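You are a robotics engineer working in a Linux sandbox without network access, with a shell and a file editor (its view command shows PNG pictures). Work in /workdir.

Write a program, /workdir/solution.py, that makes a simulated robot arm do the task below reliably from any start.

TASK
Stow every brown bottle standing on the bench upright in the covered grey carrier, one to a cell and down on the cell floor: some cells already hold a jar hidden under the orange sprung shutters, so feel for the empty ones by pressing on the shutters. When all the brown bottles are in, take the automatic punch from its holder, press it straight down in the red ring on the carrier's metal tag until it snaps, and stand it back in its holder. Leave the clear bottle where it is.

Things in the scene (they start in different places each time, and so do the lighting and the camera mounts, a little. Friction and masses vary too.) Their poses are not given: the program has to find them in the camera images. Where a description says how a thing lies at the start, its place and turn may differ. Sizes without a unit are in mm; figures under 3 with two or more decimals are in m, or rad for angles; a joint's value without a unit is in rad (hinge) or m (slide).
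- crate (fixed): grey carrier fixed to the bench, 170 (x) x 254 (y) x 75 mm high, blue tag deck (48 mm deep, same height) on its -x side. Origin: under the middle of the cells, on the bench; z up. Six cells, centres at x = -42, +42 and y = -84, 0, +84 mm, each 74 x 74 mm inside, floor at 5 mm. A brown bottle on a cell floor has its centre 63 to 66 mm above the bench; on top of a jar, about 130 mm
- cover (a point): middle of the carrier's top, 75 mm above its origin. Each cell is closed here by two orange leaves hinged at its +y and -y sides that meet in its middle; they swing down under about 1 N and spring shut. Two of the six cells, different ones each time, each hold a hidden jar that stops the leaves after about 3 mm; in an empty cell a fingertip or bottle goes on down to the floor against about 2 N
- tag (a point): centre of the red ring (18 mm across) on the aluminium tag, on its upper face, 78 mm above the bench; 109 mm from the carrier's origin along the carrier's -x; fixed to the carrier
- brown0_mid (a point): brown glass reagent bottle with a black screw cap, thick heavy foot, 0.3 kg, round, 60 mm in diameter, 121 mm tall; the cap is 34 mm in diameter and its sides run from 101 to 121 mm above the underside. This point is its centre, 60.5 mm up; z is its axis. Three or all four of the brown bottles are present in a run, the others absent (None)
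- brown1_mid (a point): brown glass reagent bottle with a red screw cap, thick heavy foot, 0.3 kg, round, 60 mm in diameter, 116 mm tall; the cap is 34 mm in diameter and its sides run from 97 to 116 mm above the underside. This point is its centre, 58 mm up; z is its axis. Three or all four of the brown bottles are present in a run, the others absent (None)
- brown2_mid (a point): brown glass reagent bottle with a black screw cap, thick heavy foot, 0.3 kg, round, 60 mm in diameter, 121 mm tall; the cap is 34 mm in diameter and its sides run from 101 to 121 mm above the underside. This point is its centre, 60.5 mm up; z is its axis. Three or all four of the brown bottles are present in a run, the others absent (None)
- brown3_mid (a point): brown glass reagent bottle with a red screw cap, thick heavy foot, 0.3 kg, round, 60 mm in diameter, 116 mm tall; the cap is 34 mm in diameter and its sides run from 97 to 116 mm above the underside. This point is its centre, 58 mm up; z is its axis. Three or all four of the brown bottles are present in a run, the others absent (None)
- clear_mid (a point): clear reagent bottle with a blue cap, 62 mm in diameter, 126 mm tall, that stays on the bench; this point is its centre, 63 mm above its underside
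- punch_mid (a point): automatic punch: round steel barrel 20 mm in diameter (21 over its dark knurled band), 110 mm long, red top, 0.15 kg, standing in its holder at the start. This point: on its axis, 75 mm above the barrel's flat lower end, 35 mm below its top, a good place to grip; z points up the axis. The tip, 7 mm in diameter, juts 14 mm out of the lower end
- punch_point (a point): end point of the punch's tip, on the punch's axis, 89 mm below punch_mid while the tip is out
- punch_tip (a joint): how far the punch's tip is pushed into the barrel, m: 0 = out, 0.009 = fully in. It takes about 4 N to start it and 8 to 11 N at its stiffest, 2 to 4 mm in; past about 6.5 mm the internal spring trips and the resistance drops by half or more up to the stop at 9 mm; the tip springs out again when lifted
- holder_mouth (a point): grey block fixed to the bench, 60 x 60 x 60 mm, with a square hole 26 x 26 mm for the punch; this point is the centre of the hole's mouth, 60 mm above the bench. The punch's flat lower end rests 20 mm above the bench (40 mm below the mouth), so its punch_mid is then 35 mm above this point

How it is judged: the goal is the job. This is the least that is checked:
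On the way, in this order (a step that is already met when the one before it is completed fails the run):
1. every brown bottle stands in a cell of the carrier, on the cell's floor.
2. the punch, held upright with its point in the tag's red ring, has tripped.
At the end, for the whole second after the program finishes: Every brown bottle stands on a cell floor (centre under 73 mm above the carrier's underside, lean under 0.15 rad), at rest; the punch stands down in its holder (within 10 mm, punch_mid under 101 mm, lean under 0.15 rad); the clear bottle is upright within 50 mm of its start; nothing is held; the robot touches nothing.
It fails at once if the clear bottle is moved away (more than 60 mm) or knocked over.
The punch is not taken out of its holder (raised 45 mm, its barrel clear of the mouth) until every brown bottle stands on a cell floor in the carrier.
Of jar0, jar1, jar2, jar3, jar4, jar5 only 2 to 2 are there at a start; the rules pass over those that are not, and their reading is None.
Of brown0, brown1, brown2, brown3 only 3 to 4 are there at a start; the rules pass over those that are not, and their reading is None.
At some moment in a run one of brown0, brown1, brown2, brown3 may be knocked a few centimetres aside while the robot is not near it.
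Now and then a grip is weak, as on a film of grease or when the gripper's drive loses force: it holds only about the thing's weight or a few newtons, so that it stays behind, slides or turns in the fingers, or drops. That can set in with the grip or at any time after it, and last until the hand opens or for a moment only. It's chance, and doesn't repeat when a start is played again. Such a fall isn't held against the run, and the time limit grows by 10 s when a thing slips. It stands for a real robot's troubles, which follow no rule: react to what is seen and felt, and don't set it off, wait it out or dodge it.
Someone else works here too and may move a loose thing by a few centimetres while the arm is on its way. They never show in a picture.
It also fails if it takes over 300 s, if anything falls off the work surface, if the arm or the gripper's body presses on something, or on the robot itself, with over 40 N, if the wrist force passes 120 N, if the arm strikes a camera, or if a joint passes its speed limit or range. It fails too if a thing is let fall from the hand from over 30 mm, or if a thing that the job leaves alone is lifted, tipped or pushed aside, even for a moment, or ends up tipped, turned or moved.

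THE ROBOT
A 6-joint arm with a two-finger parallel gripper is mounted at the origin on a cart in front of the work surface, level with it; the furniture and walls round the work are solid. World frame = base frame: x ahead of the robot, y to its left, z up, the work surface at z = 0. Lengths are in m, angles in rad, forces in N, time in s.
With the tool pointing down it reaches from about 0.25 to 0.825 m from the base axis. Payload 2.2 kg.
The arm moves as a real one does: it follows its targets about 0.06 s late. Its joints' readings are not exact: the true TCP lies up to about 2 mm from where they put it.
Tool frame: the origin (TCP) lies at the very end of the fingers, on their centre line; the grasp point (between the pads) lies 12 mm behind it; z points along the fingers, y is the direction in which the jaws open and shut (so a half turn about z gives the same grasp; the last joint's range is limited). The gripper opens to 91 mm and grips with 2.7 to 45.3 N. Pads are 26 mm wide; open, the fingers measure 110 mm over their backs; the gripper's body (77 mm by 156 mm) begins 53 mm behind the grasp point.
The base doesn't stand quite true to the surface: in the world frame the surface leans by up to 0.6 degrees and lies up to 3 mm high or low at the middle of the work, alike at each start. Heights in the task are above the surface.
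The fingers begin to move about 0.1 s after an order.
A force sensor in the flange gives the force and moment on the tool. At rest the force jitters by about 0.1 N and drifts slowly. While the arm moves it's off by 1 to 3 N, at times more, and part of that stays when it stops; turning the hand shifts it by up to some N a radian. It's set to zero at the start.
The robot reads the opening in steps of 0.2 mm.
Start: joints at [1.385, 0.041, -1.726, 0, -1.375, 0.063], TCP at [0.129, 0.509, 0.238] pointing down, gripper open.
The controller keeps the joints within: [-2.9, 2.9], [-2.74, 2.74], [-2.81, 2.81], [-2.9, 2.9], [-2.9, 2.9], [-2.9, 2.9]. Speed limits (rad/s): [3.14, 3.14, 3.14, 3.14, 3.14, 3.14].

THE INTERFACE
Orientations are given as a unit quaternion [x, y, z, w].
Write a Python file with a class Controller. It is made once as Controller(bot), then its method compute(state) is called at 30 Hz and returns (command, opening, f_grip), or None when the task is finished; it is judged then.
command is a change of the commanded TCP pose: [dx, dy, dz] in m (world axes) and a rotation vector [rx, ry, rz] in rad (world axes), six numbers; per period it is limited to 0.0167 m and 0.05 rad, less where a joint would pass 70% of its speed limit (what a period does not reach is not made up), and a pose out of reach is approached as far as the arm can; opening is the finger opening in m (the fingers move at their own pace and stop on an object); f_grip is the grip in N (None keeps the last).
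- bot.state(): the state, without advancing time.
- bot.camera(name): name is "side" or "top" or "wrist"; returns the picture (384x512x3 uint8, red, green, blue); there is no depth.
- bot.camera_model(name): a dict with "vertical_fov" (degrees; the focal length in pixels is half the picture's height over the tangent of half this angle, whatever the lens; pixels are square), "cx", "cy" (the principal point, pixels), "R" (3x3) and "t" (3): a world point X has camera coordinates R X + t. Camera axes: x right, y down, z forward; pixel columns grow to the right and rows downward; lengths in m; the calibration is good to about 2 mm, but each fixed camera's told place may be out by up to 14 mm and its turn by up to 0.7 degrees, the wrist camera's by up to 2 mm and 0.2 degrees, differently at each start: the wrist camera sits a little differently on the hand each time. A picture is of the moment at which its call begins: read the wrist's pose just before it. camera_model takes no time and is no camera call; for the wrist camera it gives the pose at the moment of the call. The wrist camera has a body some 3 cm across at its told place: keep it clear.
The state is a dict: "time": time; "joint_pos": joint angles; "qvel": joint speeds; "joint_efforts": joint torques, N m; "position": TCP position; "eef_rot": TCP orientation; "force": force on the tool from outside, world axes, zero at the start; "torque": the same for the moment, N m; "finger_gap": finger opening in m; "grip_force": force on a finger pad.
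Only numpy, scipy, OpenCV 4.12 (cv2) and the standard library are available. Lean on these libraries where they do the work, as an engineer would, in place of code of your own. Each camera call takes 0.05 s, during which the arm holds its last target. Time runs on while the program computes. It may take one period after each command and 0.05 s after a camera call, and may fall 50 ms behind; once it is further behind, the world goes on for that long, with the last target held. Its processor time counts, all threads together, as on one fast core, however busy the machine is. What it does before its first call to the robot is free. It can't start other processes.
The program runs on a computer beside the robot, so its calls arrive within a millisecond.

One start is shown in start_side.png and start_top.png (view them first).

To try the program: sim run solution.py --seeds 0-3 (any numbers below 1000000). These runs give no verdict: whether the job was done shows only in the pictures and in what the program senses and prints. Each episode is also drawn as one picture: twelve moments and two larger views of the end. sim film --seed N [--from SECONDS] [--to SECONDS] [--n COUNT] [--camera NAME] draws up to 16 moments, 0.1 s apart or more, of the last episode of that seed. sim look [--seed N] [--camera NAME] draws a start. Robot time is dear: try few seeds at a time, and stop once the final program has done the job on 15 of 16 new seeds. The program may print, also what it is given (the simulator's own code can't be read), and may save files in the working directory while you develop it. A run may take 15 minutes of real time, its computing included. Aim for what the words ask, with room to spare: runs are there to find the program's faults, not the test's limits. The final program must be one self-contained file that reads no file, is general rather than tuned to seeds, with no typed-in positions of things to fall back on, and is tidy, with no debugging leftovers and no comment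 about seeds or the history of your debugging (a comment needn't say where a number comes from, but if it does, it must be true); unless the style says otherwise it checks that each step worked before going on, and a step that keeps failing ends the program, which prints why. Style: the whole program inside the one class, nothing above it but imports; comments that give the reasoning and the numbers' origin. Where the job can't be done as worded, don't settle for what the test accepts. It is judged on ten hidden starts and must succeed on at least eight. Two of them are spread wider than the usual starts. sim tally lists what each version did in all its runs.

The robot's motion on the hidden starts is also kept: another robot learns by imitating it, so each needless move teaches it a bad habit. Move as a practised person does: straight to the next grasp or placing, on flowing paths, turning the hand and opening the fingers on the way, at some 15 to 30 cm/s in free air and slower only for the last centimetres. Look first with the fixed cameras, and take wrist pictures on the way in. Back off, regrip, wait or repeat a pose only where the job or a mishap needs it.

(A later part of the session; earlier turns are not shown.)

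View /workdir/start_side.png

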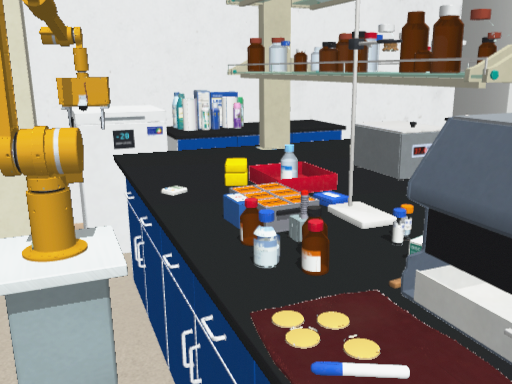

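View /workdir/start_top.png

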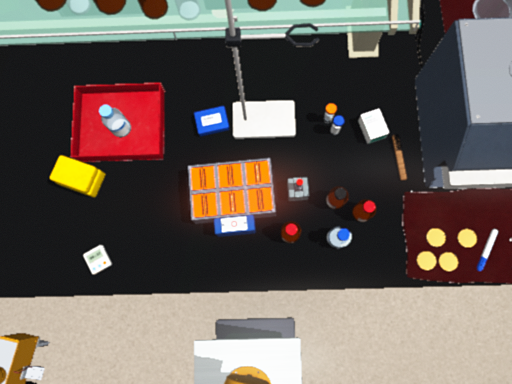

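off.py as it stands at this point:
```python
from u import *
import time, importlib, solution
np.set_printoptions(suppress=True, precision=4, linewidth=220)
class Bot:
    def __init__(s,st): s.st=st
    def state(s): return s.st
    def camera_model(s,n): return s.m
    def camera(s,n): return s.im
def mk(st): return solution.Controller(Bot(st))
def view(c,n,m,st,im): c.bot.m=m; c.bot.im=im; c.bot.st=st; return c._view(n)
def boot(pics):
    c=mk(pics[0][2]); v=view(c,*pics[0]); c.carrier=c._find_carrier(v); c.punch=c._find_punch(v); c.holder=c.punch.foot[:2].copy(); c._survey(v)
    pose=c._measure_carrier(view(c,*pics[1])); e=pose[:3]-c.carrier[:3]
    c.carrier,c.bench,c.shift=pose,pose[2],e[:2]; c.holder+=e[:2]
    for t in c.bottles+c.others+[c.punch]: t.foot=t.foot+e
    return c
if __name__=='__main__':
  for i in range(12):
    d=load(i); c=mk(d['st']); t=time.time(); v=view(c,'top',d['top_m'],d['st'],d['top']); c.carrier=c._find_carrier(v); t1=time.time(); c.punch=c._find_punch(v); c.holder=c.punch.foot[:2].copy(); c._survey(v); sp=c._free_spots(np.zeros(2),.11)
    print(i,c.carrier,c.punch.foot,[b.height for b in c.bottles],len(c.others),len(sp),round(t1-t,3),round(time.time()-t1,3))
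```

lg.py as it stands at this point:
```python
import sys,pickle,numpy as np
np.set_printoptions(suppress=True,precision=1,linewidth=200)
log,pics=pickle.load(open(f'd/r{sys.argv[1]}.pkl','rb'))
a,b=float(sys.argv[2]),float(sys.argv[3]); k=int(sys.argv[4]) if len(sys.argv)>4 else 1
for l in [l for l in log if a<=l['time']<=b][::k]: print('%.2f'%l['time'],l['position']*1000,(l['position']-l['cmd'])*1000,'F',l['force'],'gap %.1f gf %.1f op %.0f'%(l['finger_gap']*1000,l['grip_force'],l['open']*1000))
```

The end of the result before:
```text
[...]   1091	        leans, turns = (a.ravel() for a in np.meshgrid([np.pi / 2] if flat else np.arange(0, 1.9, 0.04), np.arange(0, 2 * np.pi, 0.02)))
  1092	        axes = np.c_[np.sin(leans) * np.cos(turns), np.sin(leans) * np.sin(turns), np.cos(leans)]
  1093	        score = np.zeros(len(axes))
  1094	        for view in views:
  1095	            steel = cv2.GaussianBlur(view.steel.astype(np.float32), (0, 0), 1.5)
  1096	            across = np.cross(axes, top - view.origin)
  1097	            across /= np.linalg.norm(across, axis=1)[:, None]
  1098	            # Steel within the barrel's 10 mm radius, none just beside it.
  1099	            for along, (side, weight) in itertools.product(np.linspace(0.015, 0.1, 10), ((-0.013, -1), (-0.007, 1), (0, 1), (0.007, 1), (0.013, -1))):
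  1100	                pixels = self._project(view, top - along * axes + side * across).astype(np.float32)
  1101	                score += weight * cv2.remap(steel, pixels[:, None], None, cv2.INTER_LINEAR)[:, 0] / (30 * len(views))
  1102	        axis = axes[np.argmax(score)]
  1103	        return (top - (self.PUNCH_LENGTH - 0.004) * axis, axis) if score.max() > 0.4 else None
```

```bash
cd /workdir && cat > m.py <<'E'
from off import *
import sys
log,pics=pickle.load(open(f'd/r{sys.argv[1]}.pkl','rb')); c=boot(pics)
print([(b.foot,b.height) for b in c.bottles], c.carrier, [o.foot for o in c.others])
rows=[]
for k in map(int,sys.argv[2:]):
    v=view(c,*pics[k]); im=pics[k][3][:,:,::-1].copy()
    m=np.dstack([v.open*60,v.brown*255,v.red*255]).astype('u1')
    cv2.putText(im,f'{k} {pics[k][0]} {pics[k][2]["time"]:.1f}',(5,375),0,.5,(255,255,255))
    print(k,pics[k][2]['position'])
    rows.append(np.vstack([im,m]))
cv2.imwrite('a.png',np.hstack(rows))
E
python3 m.py 24 16 18 22 27; grep -n -A45 "seed 24" o.txt | head -80
```

View /workdir/a.png

```text
[(array([ 0.5171, -0.4382, -0.0028]), 0.121), (array([ 0.5706, -0.2579, -0.0028]), 0.121), (array([ 0.6991, -0.0544, -0.0028]), 0.116), (array([ 0.4249, -0.5314, -0.0028]), 0.121)] [ 0.5217  0.1571 -0.0028 -0.0015] [array([ 0.3537, -0.6628, -0.0028]), array([ 0.5129, -0.1632, -0.0028]), array([ 0.7832, -0.2916, -0.0028])]
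16 [0.5649 0.1598 0.1063]
18 [ 0.4308 -0.5076  0.1646]
22 [ 0.4256 -0.5312  0.2184]
27 [ 0.5039 -0.2252  0.2774]
99:seed 24: ran (73.08 s, 4.33 s of it while the program computed)
100-  peaks (forces smoothed over 0.04 s; joint_speed as a share of its limit): {'wrist_N': 19.42, 'joint_speed': 0.36}; upsets: ['brown0 was moved 35 mm at 3.8 s', 'brown1 knocked at 32.8 s']
101-  printed:
102-    4.8 s, bottle: it slipped out of the fingers
103-    9.9   stop at 4.6 (to -7.0) [  -0.1   -0.4 -100.8] err 
104-    12.2   track 9  [-3.9  2.3]
105-    12.5   track 10  [-3.4  2.5]
106-    18.0   stop at 4.1 (to -7.0) [  -0.9   -0.7 -105.9] err 
107-    20.9   track 13  [-3.2  1.6]
108-    21.1   track 14  [-2.5  1.9]
109-    26.4   stop at 3.8 (to -7.0) [  -1.1   -1.7 -105.9] err 
110-    29.3   track 17  None
111-    29.6   track 18  None
112-    29.8   track 19  None
113-    30.4   track 20  None
114-    30.4   track 21  None
115-    30.4   track 22  None
116-    30.4 s, bottle: it does not stand where it was expected
117-    40.1   pose 27 (array([ 0.4368, -0.2141,  0.045 ]), array([0.0582, 0.5265, 0.8482]))
118-    40.1   reach [ 0.4435 -0.1536  0.1362 -0.1101 -0.2791] 0.033
119-    44.5 s, bottle: the fingers stopped at 0 mm
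120-    48.4   pose 30 (array([ 0.4356, -0.2167,  0.0324]), array([0.0535, 0.5525, 0.8318]))
121-    48.4   reach [ 0.4418 -0.1532  0.1217 -0.0966 -0.2942] 0.033
122-    52.9 s, bottle: the fingers stopped at 0 mm
123-    57.0   pose 33 (array([ 0.4362, -0.2161,  0.0367]), array([0.0529, 0.5471, 0.8354]))
124-    57.0   reach [ 0.4422 -0.1532  0.1265 -0.0963 -0.291 ] 0.033
125-    61.5 s, bottle: the fingers stopped at 0 mm
126-    65.5   pose 36 (array([ 0.4386, -0.2197,  0.0224]), array([-0.0298,  0.5524,  0.8331]))
127-    65.5   reach [ 0.4351 -0.1562  0.1119  0.0539 -0.2931] 0.033
128-    70.1 s, bottle: the fingers stopped at 0 mm
129-    Stopped: a bottle is still not stowed after 5 tries
130-    id 62947 ['bottle', 'bottle', 'bottle', 'unknown', 'unknown', 'unknown']
131-seed 25: ran (39.68 s, 0.33 s of it while the program computed)
132-  peaks (forces smoothed over 0.04 s; joint_speed as a share of its limit): {'wrist_N': 20.9, 'joint_speed': 0.3}
133-  printed:
134-    3.4   track 2  [-2.6 -2. ]
135-    8.8   stop at 4.0 (to -7.0) [  -0.9   -0.7 -101.1] err 
136-    11.8   track 6  [-3.2 -3.6]
137-    12.0   track 7  [-2.9 -3.6]
138-    16.6   stop at 71.4 (to 67.0) [   0.2   -0.5 -100.9] err [0.1 0.7]
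139-    18.9   stop at 3.6 (to -7.0) [   0.2   -0.5 -100.9] err 
140-    21.7   track 10  [-5.5 -0.4]
141-    22.0   track 11  [-4.9 -0.5]
142-    26.3   stop at 71.2 (to 67.0) [  -1.    -1.6 -105.9] err [0.2 0.8]
143-    28.7   stop at 3.3 (to -7.0) [  -1.    -1.6 -105.9] err 
144-    29.8   punch 14 None
--
156:seed 24 drawn, picture: /workdir/pics/film_67_24.png
157-seed 25 drawn, picture: /workdir/pics/film_67_25.png
158-6 run
```

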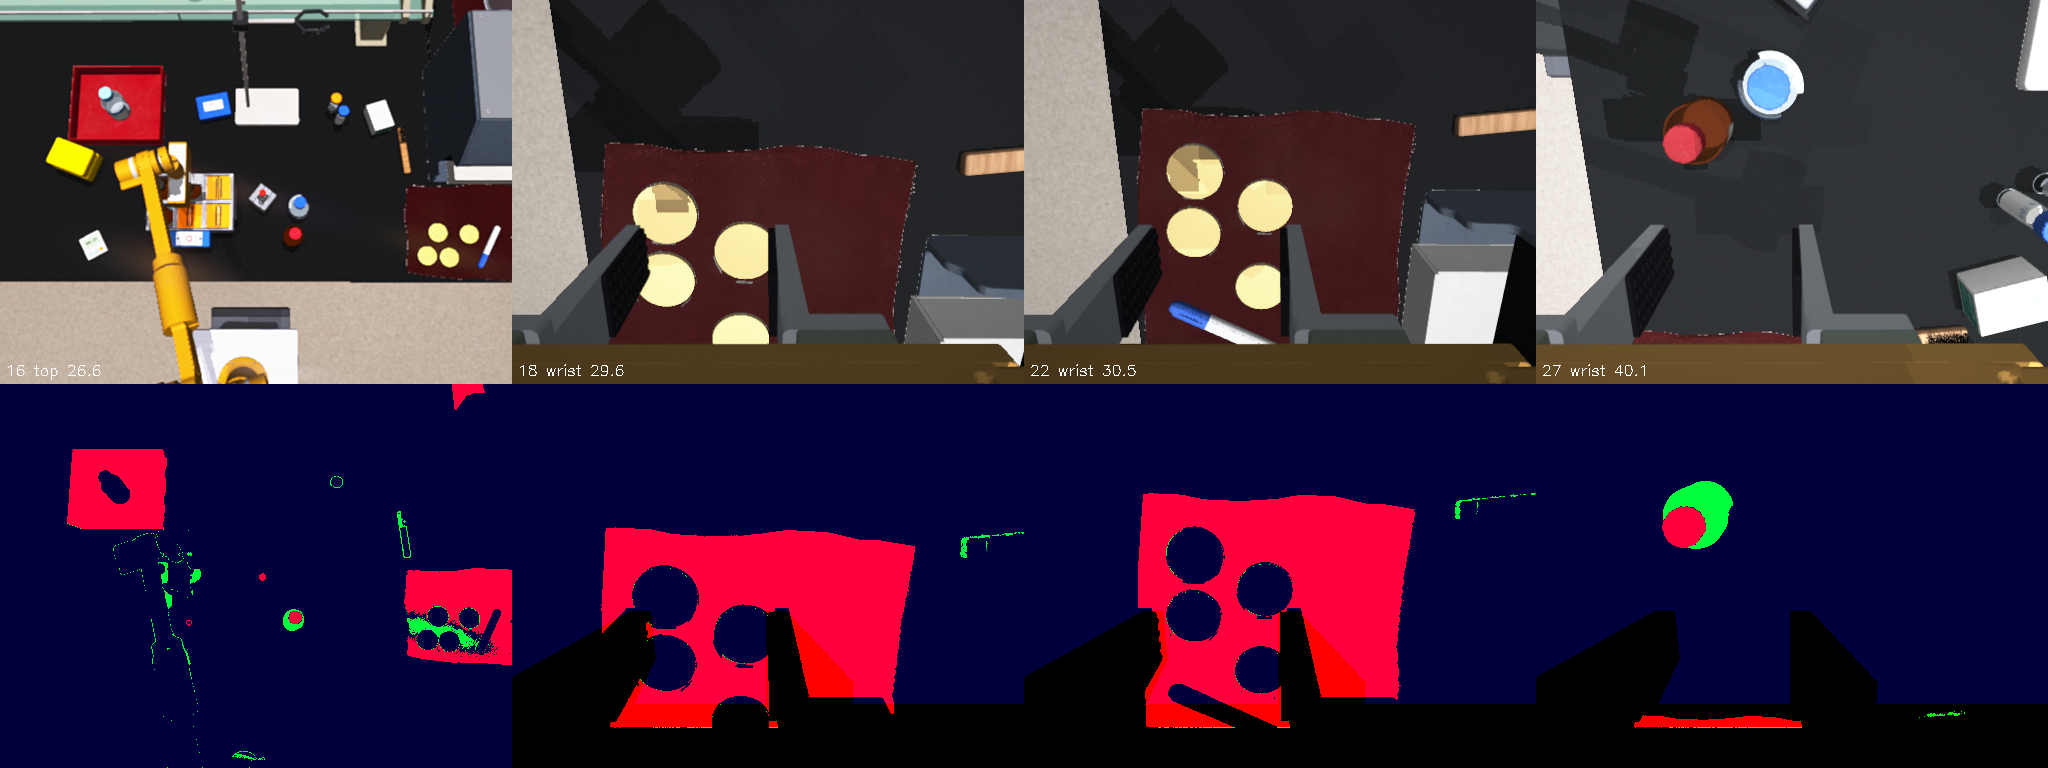

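```bash
cd /workdir && sim look --seed 24 --camera top; ls; cat u.py t5.py; sim --help 2>&1 | head -30
```

```text
picture: /workdir/pics/look_1.png
a.png
a0.png
a10.png
a116.png
a121.png
d
dev.py
drop1.py
drop2.py
drop3.py
go.sh
hook.py
kin.py
lg.py
m.py
m_side.png
m_top.png
mont.py
o.txt
off.py
pics
probe0.py
probe1.py
ren.py
solution.py
sp.py
start_side.png
start_top.png
t1.py
t2.py
t3.py
t4.py
t5.py
u.py
v1.py
vf.py
w.png
import pickle,cv2,numpy as np
def K(m):
    f=192/np.tan(np.radians(m['vertical_fov'])/2); return np.array([[f,0,m['cx']],[0,f,m['cy']],[0,0,1]])
def ray(m,uv):
    return -m['R'].T@m['t'], m['R'].T@np.linalg.solve(K(m),[uv[0],uv[1],1])
def bp(m,uv,z):
    o,d=ray(m,uv); return o+d*(z-o[2])/d[2]
def proj(m,X):
    p=(np.atleast_2d(X)@m['R'].T+m['t'])@K(m).T; return p[:,:2]/p[:,2:]
def tri(ms,uvs):
    A=np.zeros((3,3));b=np.zeros(3)
    for m,uv in zip(ms,uvs):
        o,d=ray(m,uv); d/=np.linalg.norm(d); P=np.eye(3)-np.outer(d,d); A+=P;b+=P@o
    return np.linalg.solve(A,b)
def load(i): return pickle.load(open(f'/workdir/d/s{i}.pkl','rb'))
from off import *
import glob
R={'top':[],'wrist':[]}
for f in [f'd/r{i}.pkl' for i in range(10)]+[f'd/drop{i}.pkl' for i in (1,2,3)]:
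    log,pics=pickle.load(open(f,'rb')); c=boot(pics)
    for k,p in enumerate(pics):
        if p[0]=='side' or abs(p[2]['eef_rot'][2])>.03: continue
        v=view(c,*p); e=c._edges(v.brown,v.open)
        if p[0]=='top': sp=c._brown_spots(v,c.MAP_CORNER,c.MAP_SIZE)
        elif p[2]['position'][2]<.2 and p[2]['grip_force']<1: sp=[q for q in c._brown_spots(v,v.tcp[:2]-.09,(60,60))]
        else: continue
        for q in sp:
            if np.all(np.abs(c._in_carrier(q,c.carrier)+[.024,0])<[.109,.127]): continue
            r=c._fit_standing(v,q,e,.121); R[p[0]].append((*c.dbg,f,k,q.round(2),r is not None))
for i in (10,11):
    d=load(i); c=mk(d['st']); v=view(c,'top',d['top_m'],d['st'],d['top'])
    for q in c._brown_spots(v,c.MAP_CORNER,c.MAP_SIZE):
        r=c._fit_standing(v,q,c._edges(v.brown,v.open),.121); R['top'].append((*c.dbg,i,0,q.round(2),r is not None))
for n,r in R.items():
    print(n,len(r))
    for x in sorted(r,key=lambda x:min(x[0],x[1]))[:22]: print('  ',np.round(x[:4],2),*x[4:])
    print('  maxcap',sorted([round(x[2],2) for x in r])[-8:])
print('=====')
for x in sorted([x for x in R['top'] if x[0]>.3],key=lambda x:min(x[0],x[1]))[:24]: print('  ',np.round(x[:4],2),*x[4:])
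ims=[]
for f,k in [('d/r2.pkl',6),('d/r2.pkl',7),('d/r1.pkl',14),('d/r5.pkl',14),('d/r3.pkl',2),('d/r2.pkl',2)]:
    log,pics=pickle.load(open(f,'rb')); c=boot(pics); v=view(c,*pics[k]); im=pics[k][3][:,:,::-1].copy(); e=c._edges(v.brown,v.open); im[e[:,1].astype(int),e[:,0].astype(int)]=(255,0,255)
    for q in c._brown_spots(v,v.tcp[:2]-.09,(60,60)):
        r=c._fit_standing(v,q,e,.121); cv2.circle(im,np.int32(c._project(v,np.r_[q,.04])[0]),3,(255,255,0),-1)
        if r:
            for ol in c._bottle_outlines(v,np.r_[r[0],c.bench],c.UP,r[1]): cv2.polylines(im,[np.int32(ol*16)],True,(0,255,0),1,16,4)
    ims.append(im)
cv2.imwrite('a.png',np.vstack([np.hstack(ims[:3]),np.hstack(ims[3:])]))
usage: sim [-h] {run,look,film,tally} ...

positional arguments:
  {run,look,film,tally}

options:
  -h, --help            show this help message and exit
```

```bash
cd /workdir && cat probe0.py ren.py; python3 -c "
import cv2;print(cv2.imread('pics/look_1.png').shape)"
```

```text
import numpy as np, cv2, pickle, os, glob
class Controller:
    def __init__(s, bot):
        s.bot=bot
    def compute(s, st):
        d={'st':st}
        for c in ['side','top','wrist']:
            d[c+'_m']=s.bot.camera_model(c); d[c]=s.bot.camera(c)
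        n=int(abs(d['top_m']['t'][0])*1e8)%100000
        print('id',n)
        pickle.dump(d,open('/workdir/d/id%d.pkl'%n,'wb'))
        return None
import re,os,sys
t=open('o.txt').read()
for blk in re.split(r'(?m)^(?=seed \d+:)',t):
    m=re.match(r'seed (\d+):.*?\bid (\d+)',blk,re.S)
    if m:
        s,i=m.groups(); os.rename(f'd/e{i}.pkl',f'd/r{s}.pkl')
        if os.path.exists(f'd/f{i}.pkl'): os.rename(f'd/f{i}.pkl',f'd/fit{s}.pkl')
(384, 512, 3)
```

```bash
cd /workdir && time sim run probe0.py --seeds 30-77 > o2.txt; python3 - <<'E'
import re,os
t=open('o2.txt').read()
for blk in re.split(r'(?m)^(?=seed \d+:)',t):
    m=re.match(r'seed (\d+):.*?\bid (\d+)',blk,re.S)
    if m: s,i=m.groups(); os.rename(f'd/id{i}.pkl',f'd/s{s}.pkl')
E
head -8 o2.txt
cat > t6.py <<'E'
from off import *
import sys
ims=[]
for i in eval(sys.argv[1]):
    d=load(i); c=mk(d['st']); v=view(c,'top',d['top_m'],d['st'],d['top']); im=d['top'][:,:,::-1].copy()
    try:
        c.carrier=c._find_carrier(v); c.punch=c._find_punch(v); c.holder=c.punch.foot[:2].copy(); c._survey(v)
    except RuntimeError as e: print(i,e)
    P=lambda p:np.int32(c._project(v,p)[0])
    for b in c.bottles: cv2.circle(im,P(b.foot+[0,0,.05]),17,(0,255,0) if b.height>.12 else (255,0,255),1)
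    for b in c.others: cv2.circle(im,P(b.foot+[0,0,.12]),12,(255,255,0),1)
    if c.punch: cv2.circle(im,P(c.punch.foot+[0,0,.12]),12,(0,255,255),1)
    cv2.circle(im,P(np.r_[c._on_carrier(c.TAG),.078]),7,(0,255,0),1)
    im=im[40:320]; cv2.putText(im,f'{i} n={len(c.bottles)}',(5,270),0,.6,(0,0,0),2); ims.append(im)
while len(ims)%4: ims.append(ims[0]*0)
cv2.imwrite('a.png',np.vstack([np.hstack(ims[i:i+4]) for i in range(0,len(ims),4)]))
E
python3 t6.py 'range(30,46)'; cp a.png a1.png; python3 t6.py 'range(46,62)'; cp a.png a2.png;python3 t6.py 'range(62,78)'; cp a.png a3.png
```

View /workdir/a1.png

View /workdir/a2.png

View /workdir/a3.png

```text
seed 30: ran (1.45 s)
  peaks (forces smoothed over 0.04 s; joint_speed as a share of its limit): {'wrist_N': 0.02, 'joint_speed': 0.0}
  printed:
    id 13093
seed 31: ran (1.51 s, 0.06 s of it while the program computed)
  peaks (forces smoothed over 0.04 s; joint_speed as a share of its limit): {'wrist_N': 0.02, 'joint_speed': 0.0}
  printed:
    id 26504

real	3m31.106s
user	0m0.055s
sys	0m0.012s
```

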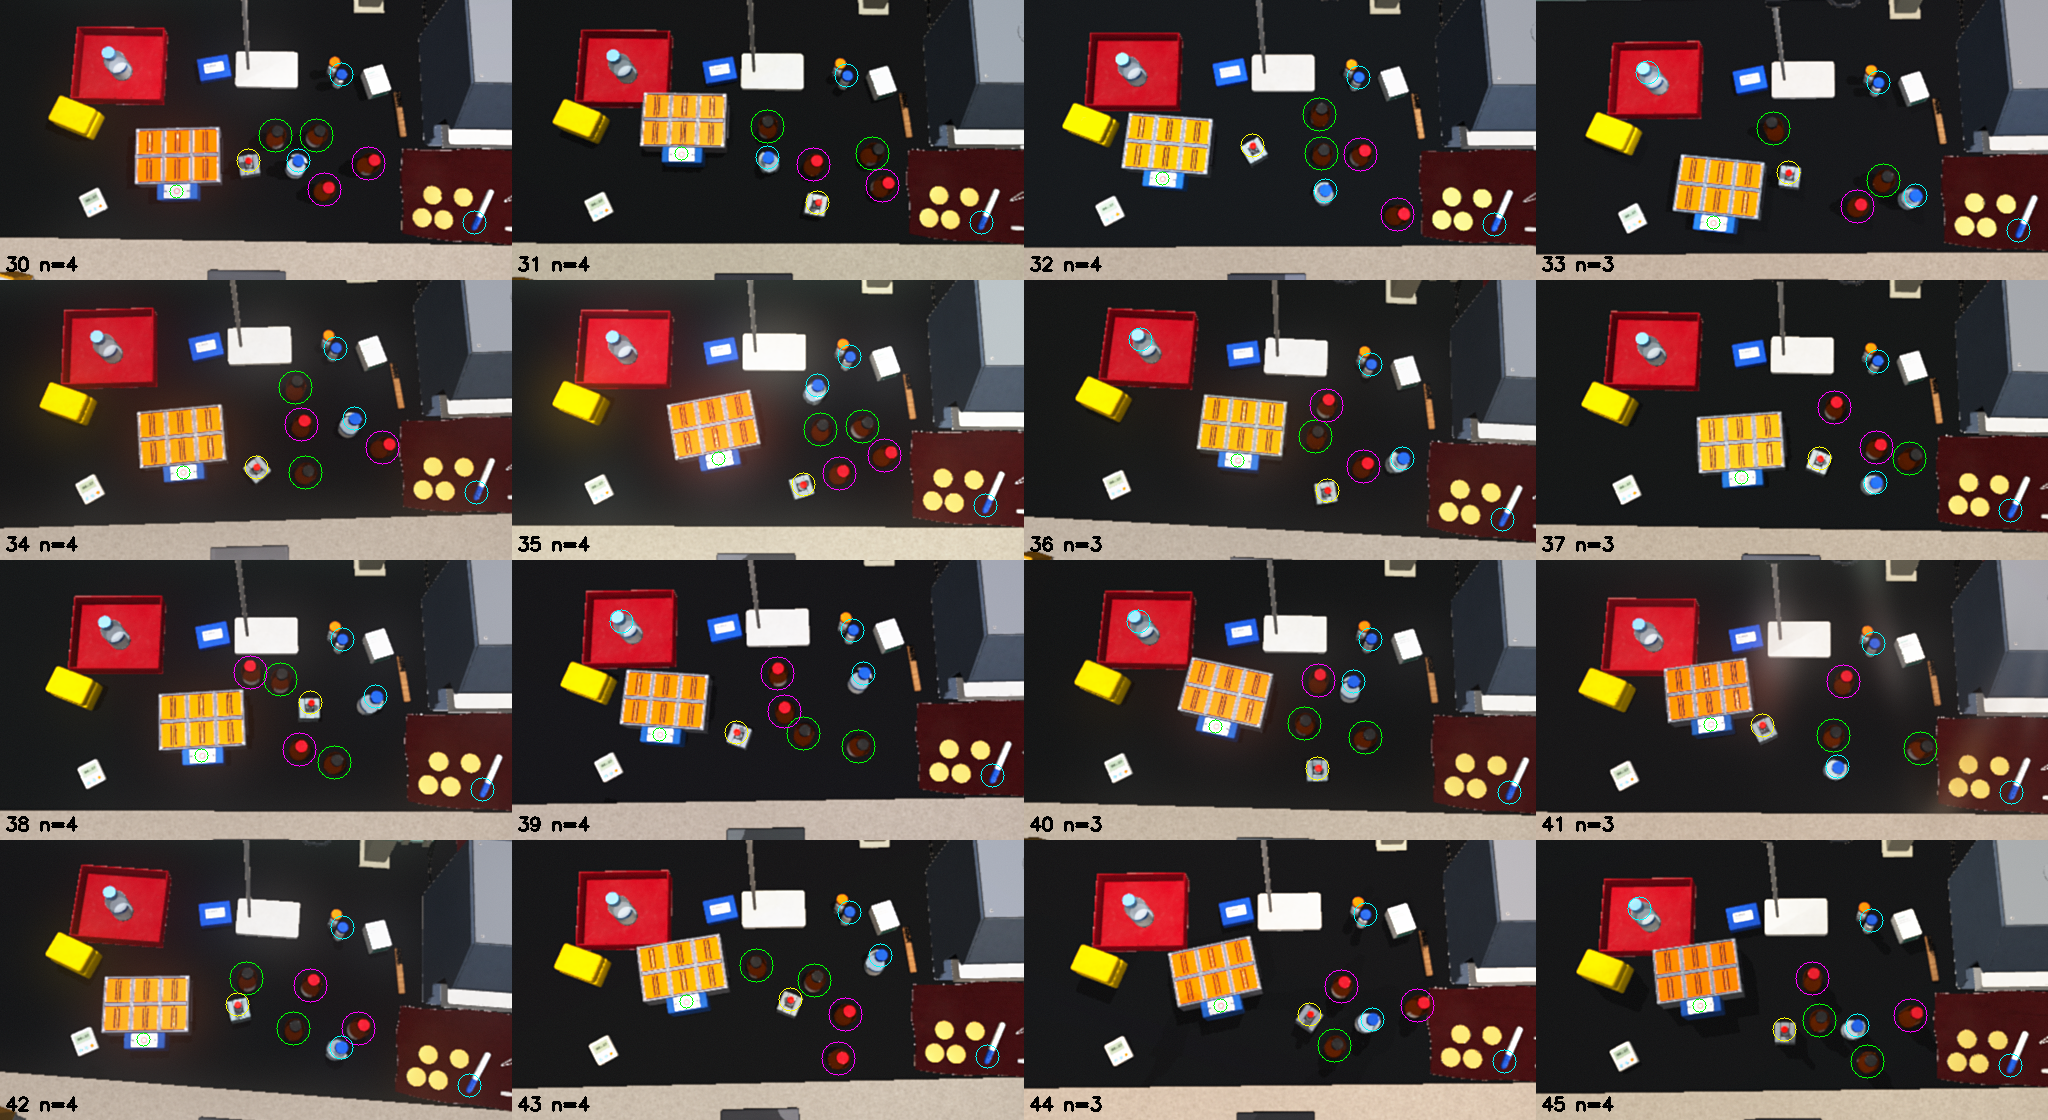

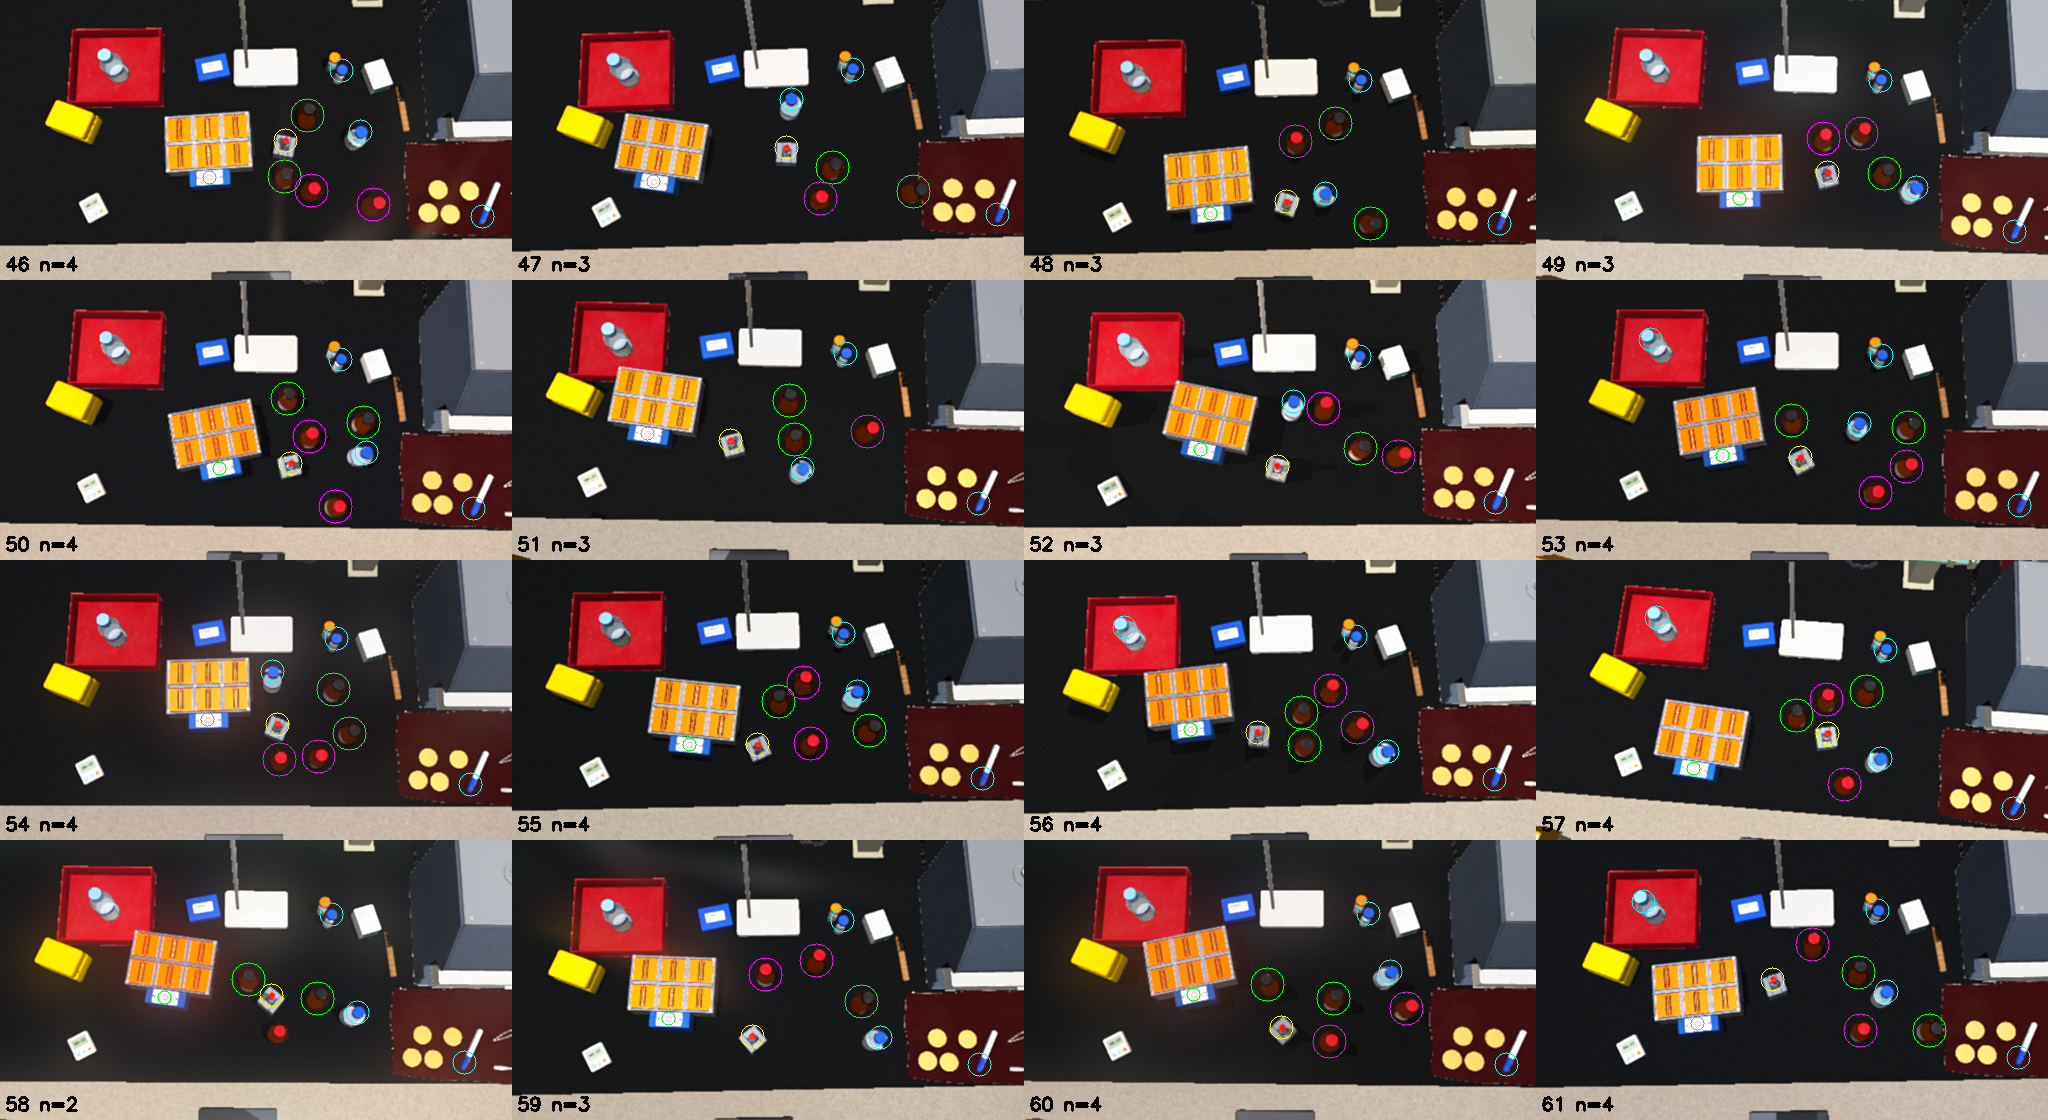

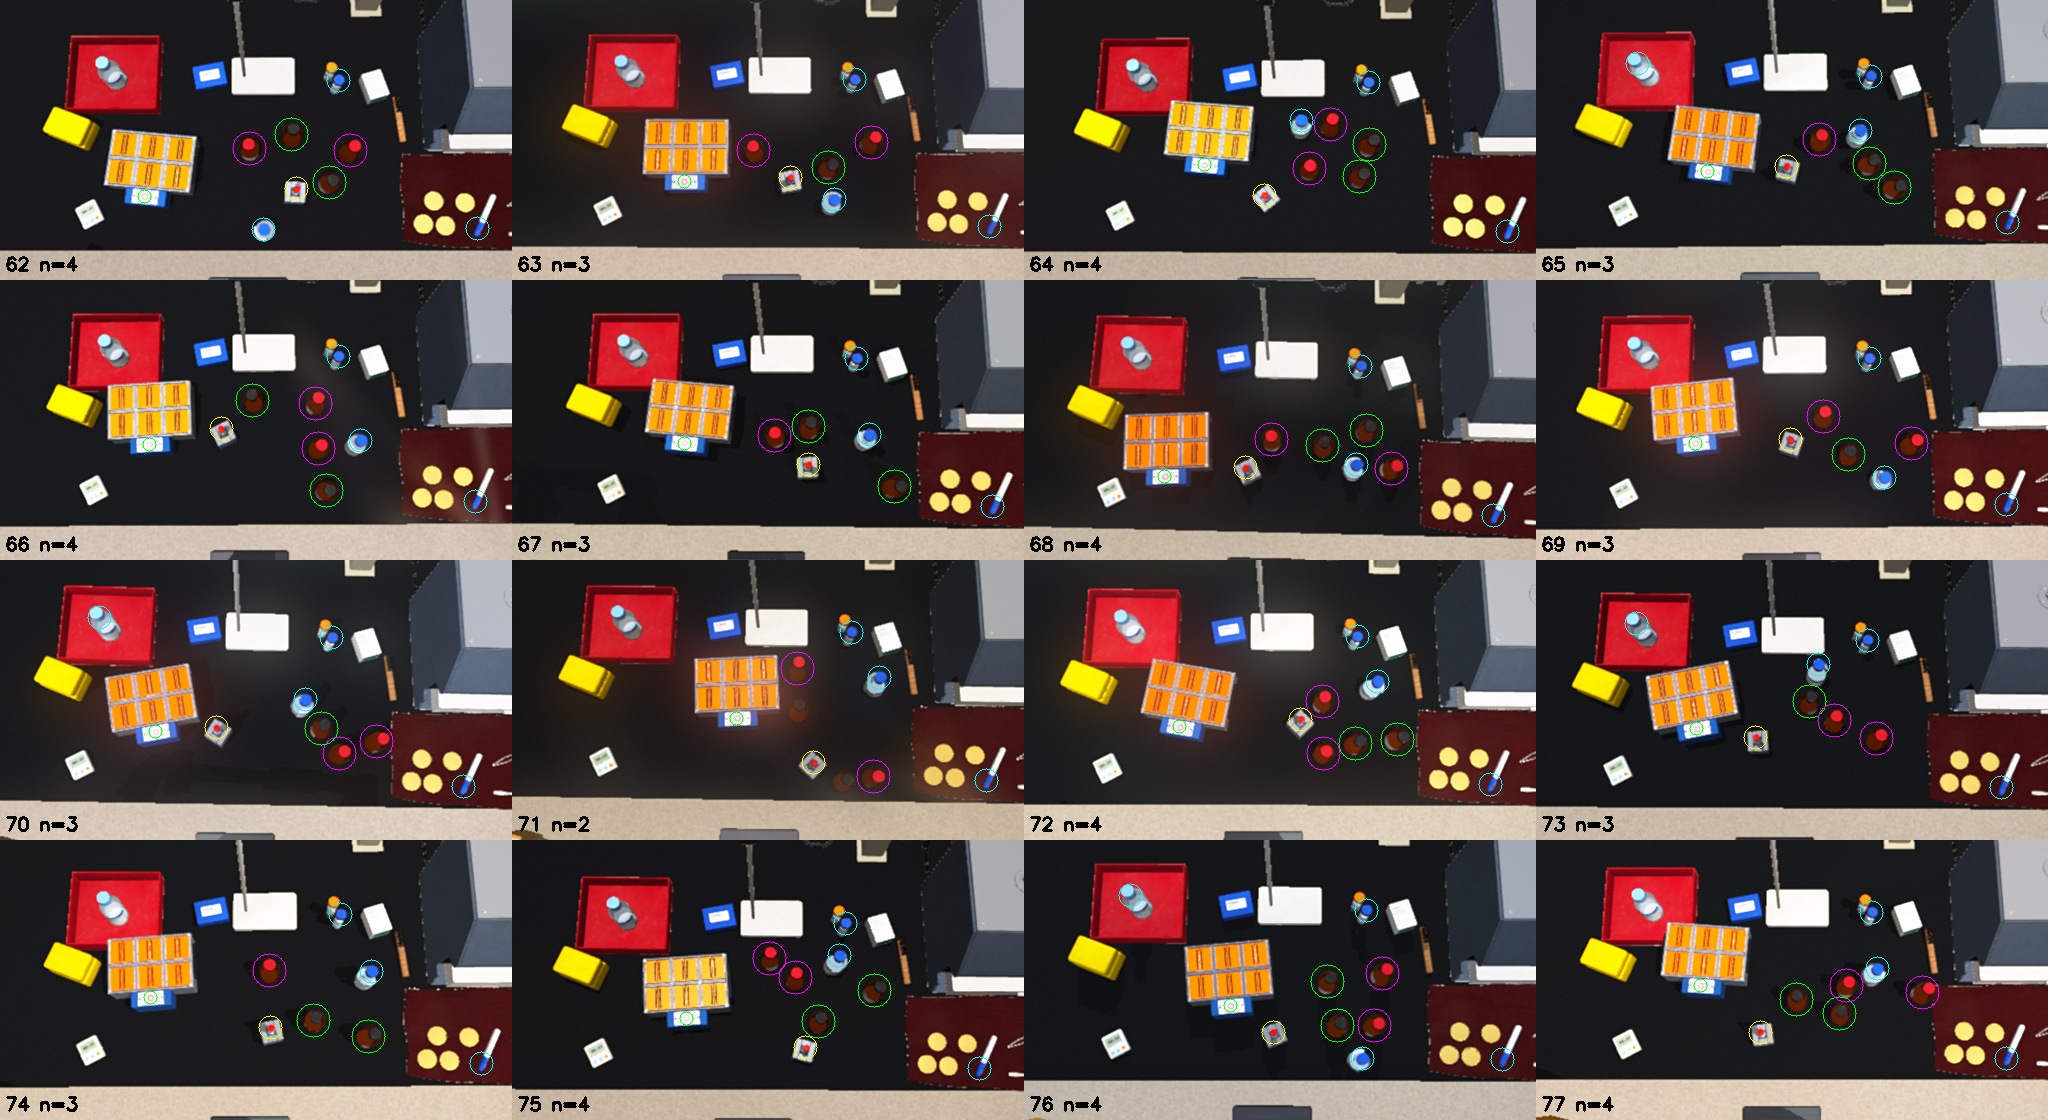

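```bash
cd /workdir && python3 - <<'E'
from off import *
def g(im): return np.uint8(255*(im[:,:,::-1]/255)**.5)
L=[load(i) for i in (58,71,41,35)]
log,pics=pickle.load(open('d/r24.pkl','rb'))
r1=np.hstack([g(d['top']) for d in L[:3]]+[g(pics[0][3])])
r2=np.hstack([g(d['wrist']) for d in L[:3]]+[g(pics[1][3])])
r3=np.hstack([g(d['side']) for d in L])
cv2.imwrite('a.png',np.vstack([r1,r2,r3]))
E
```

View /workdir/a.png

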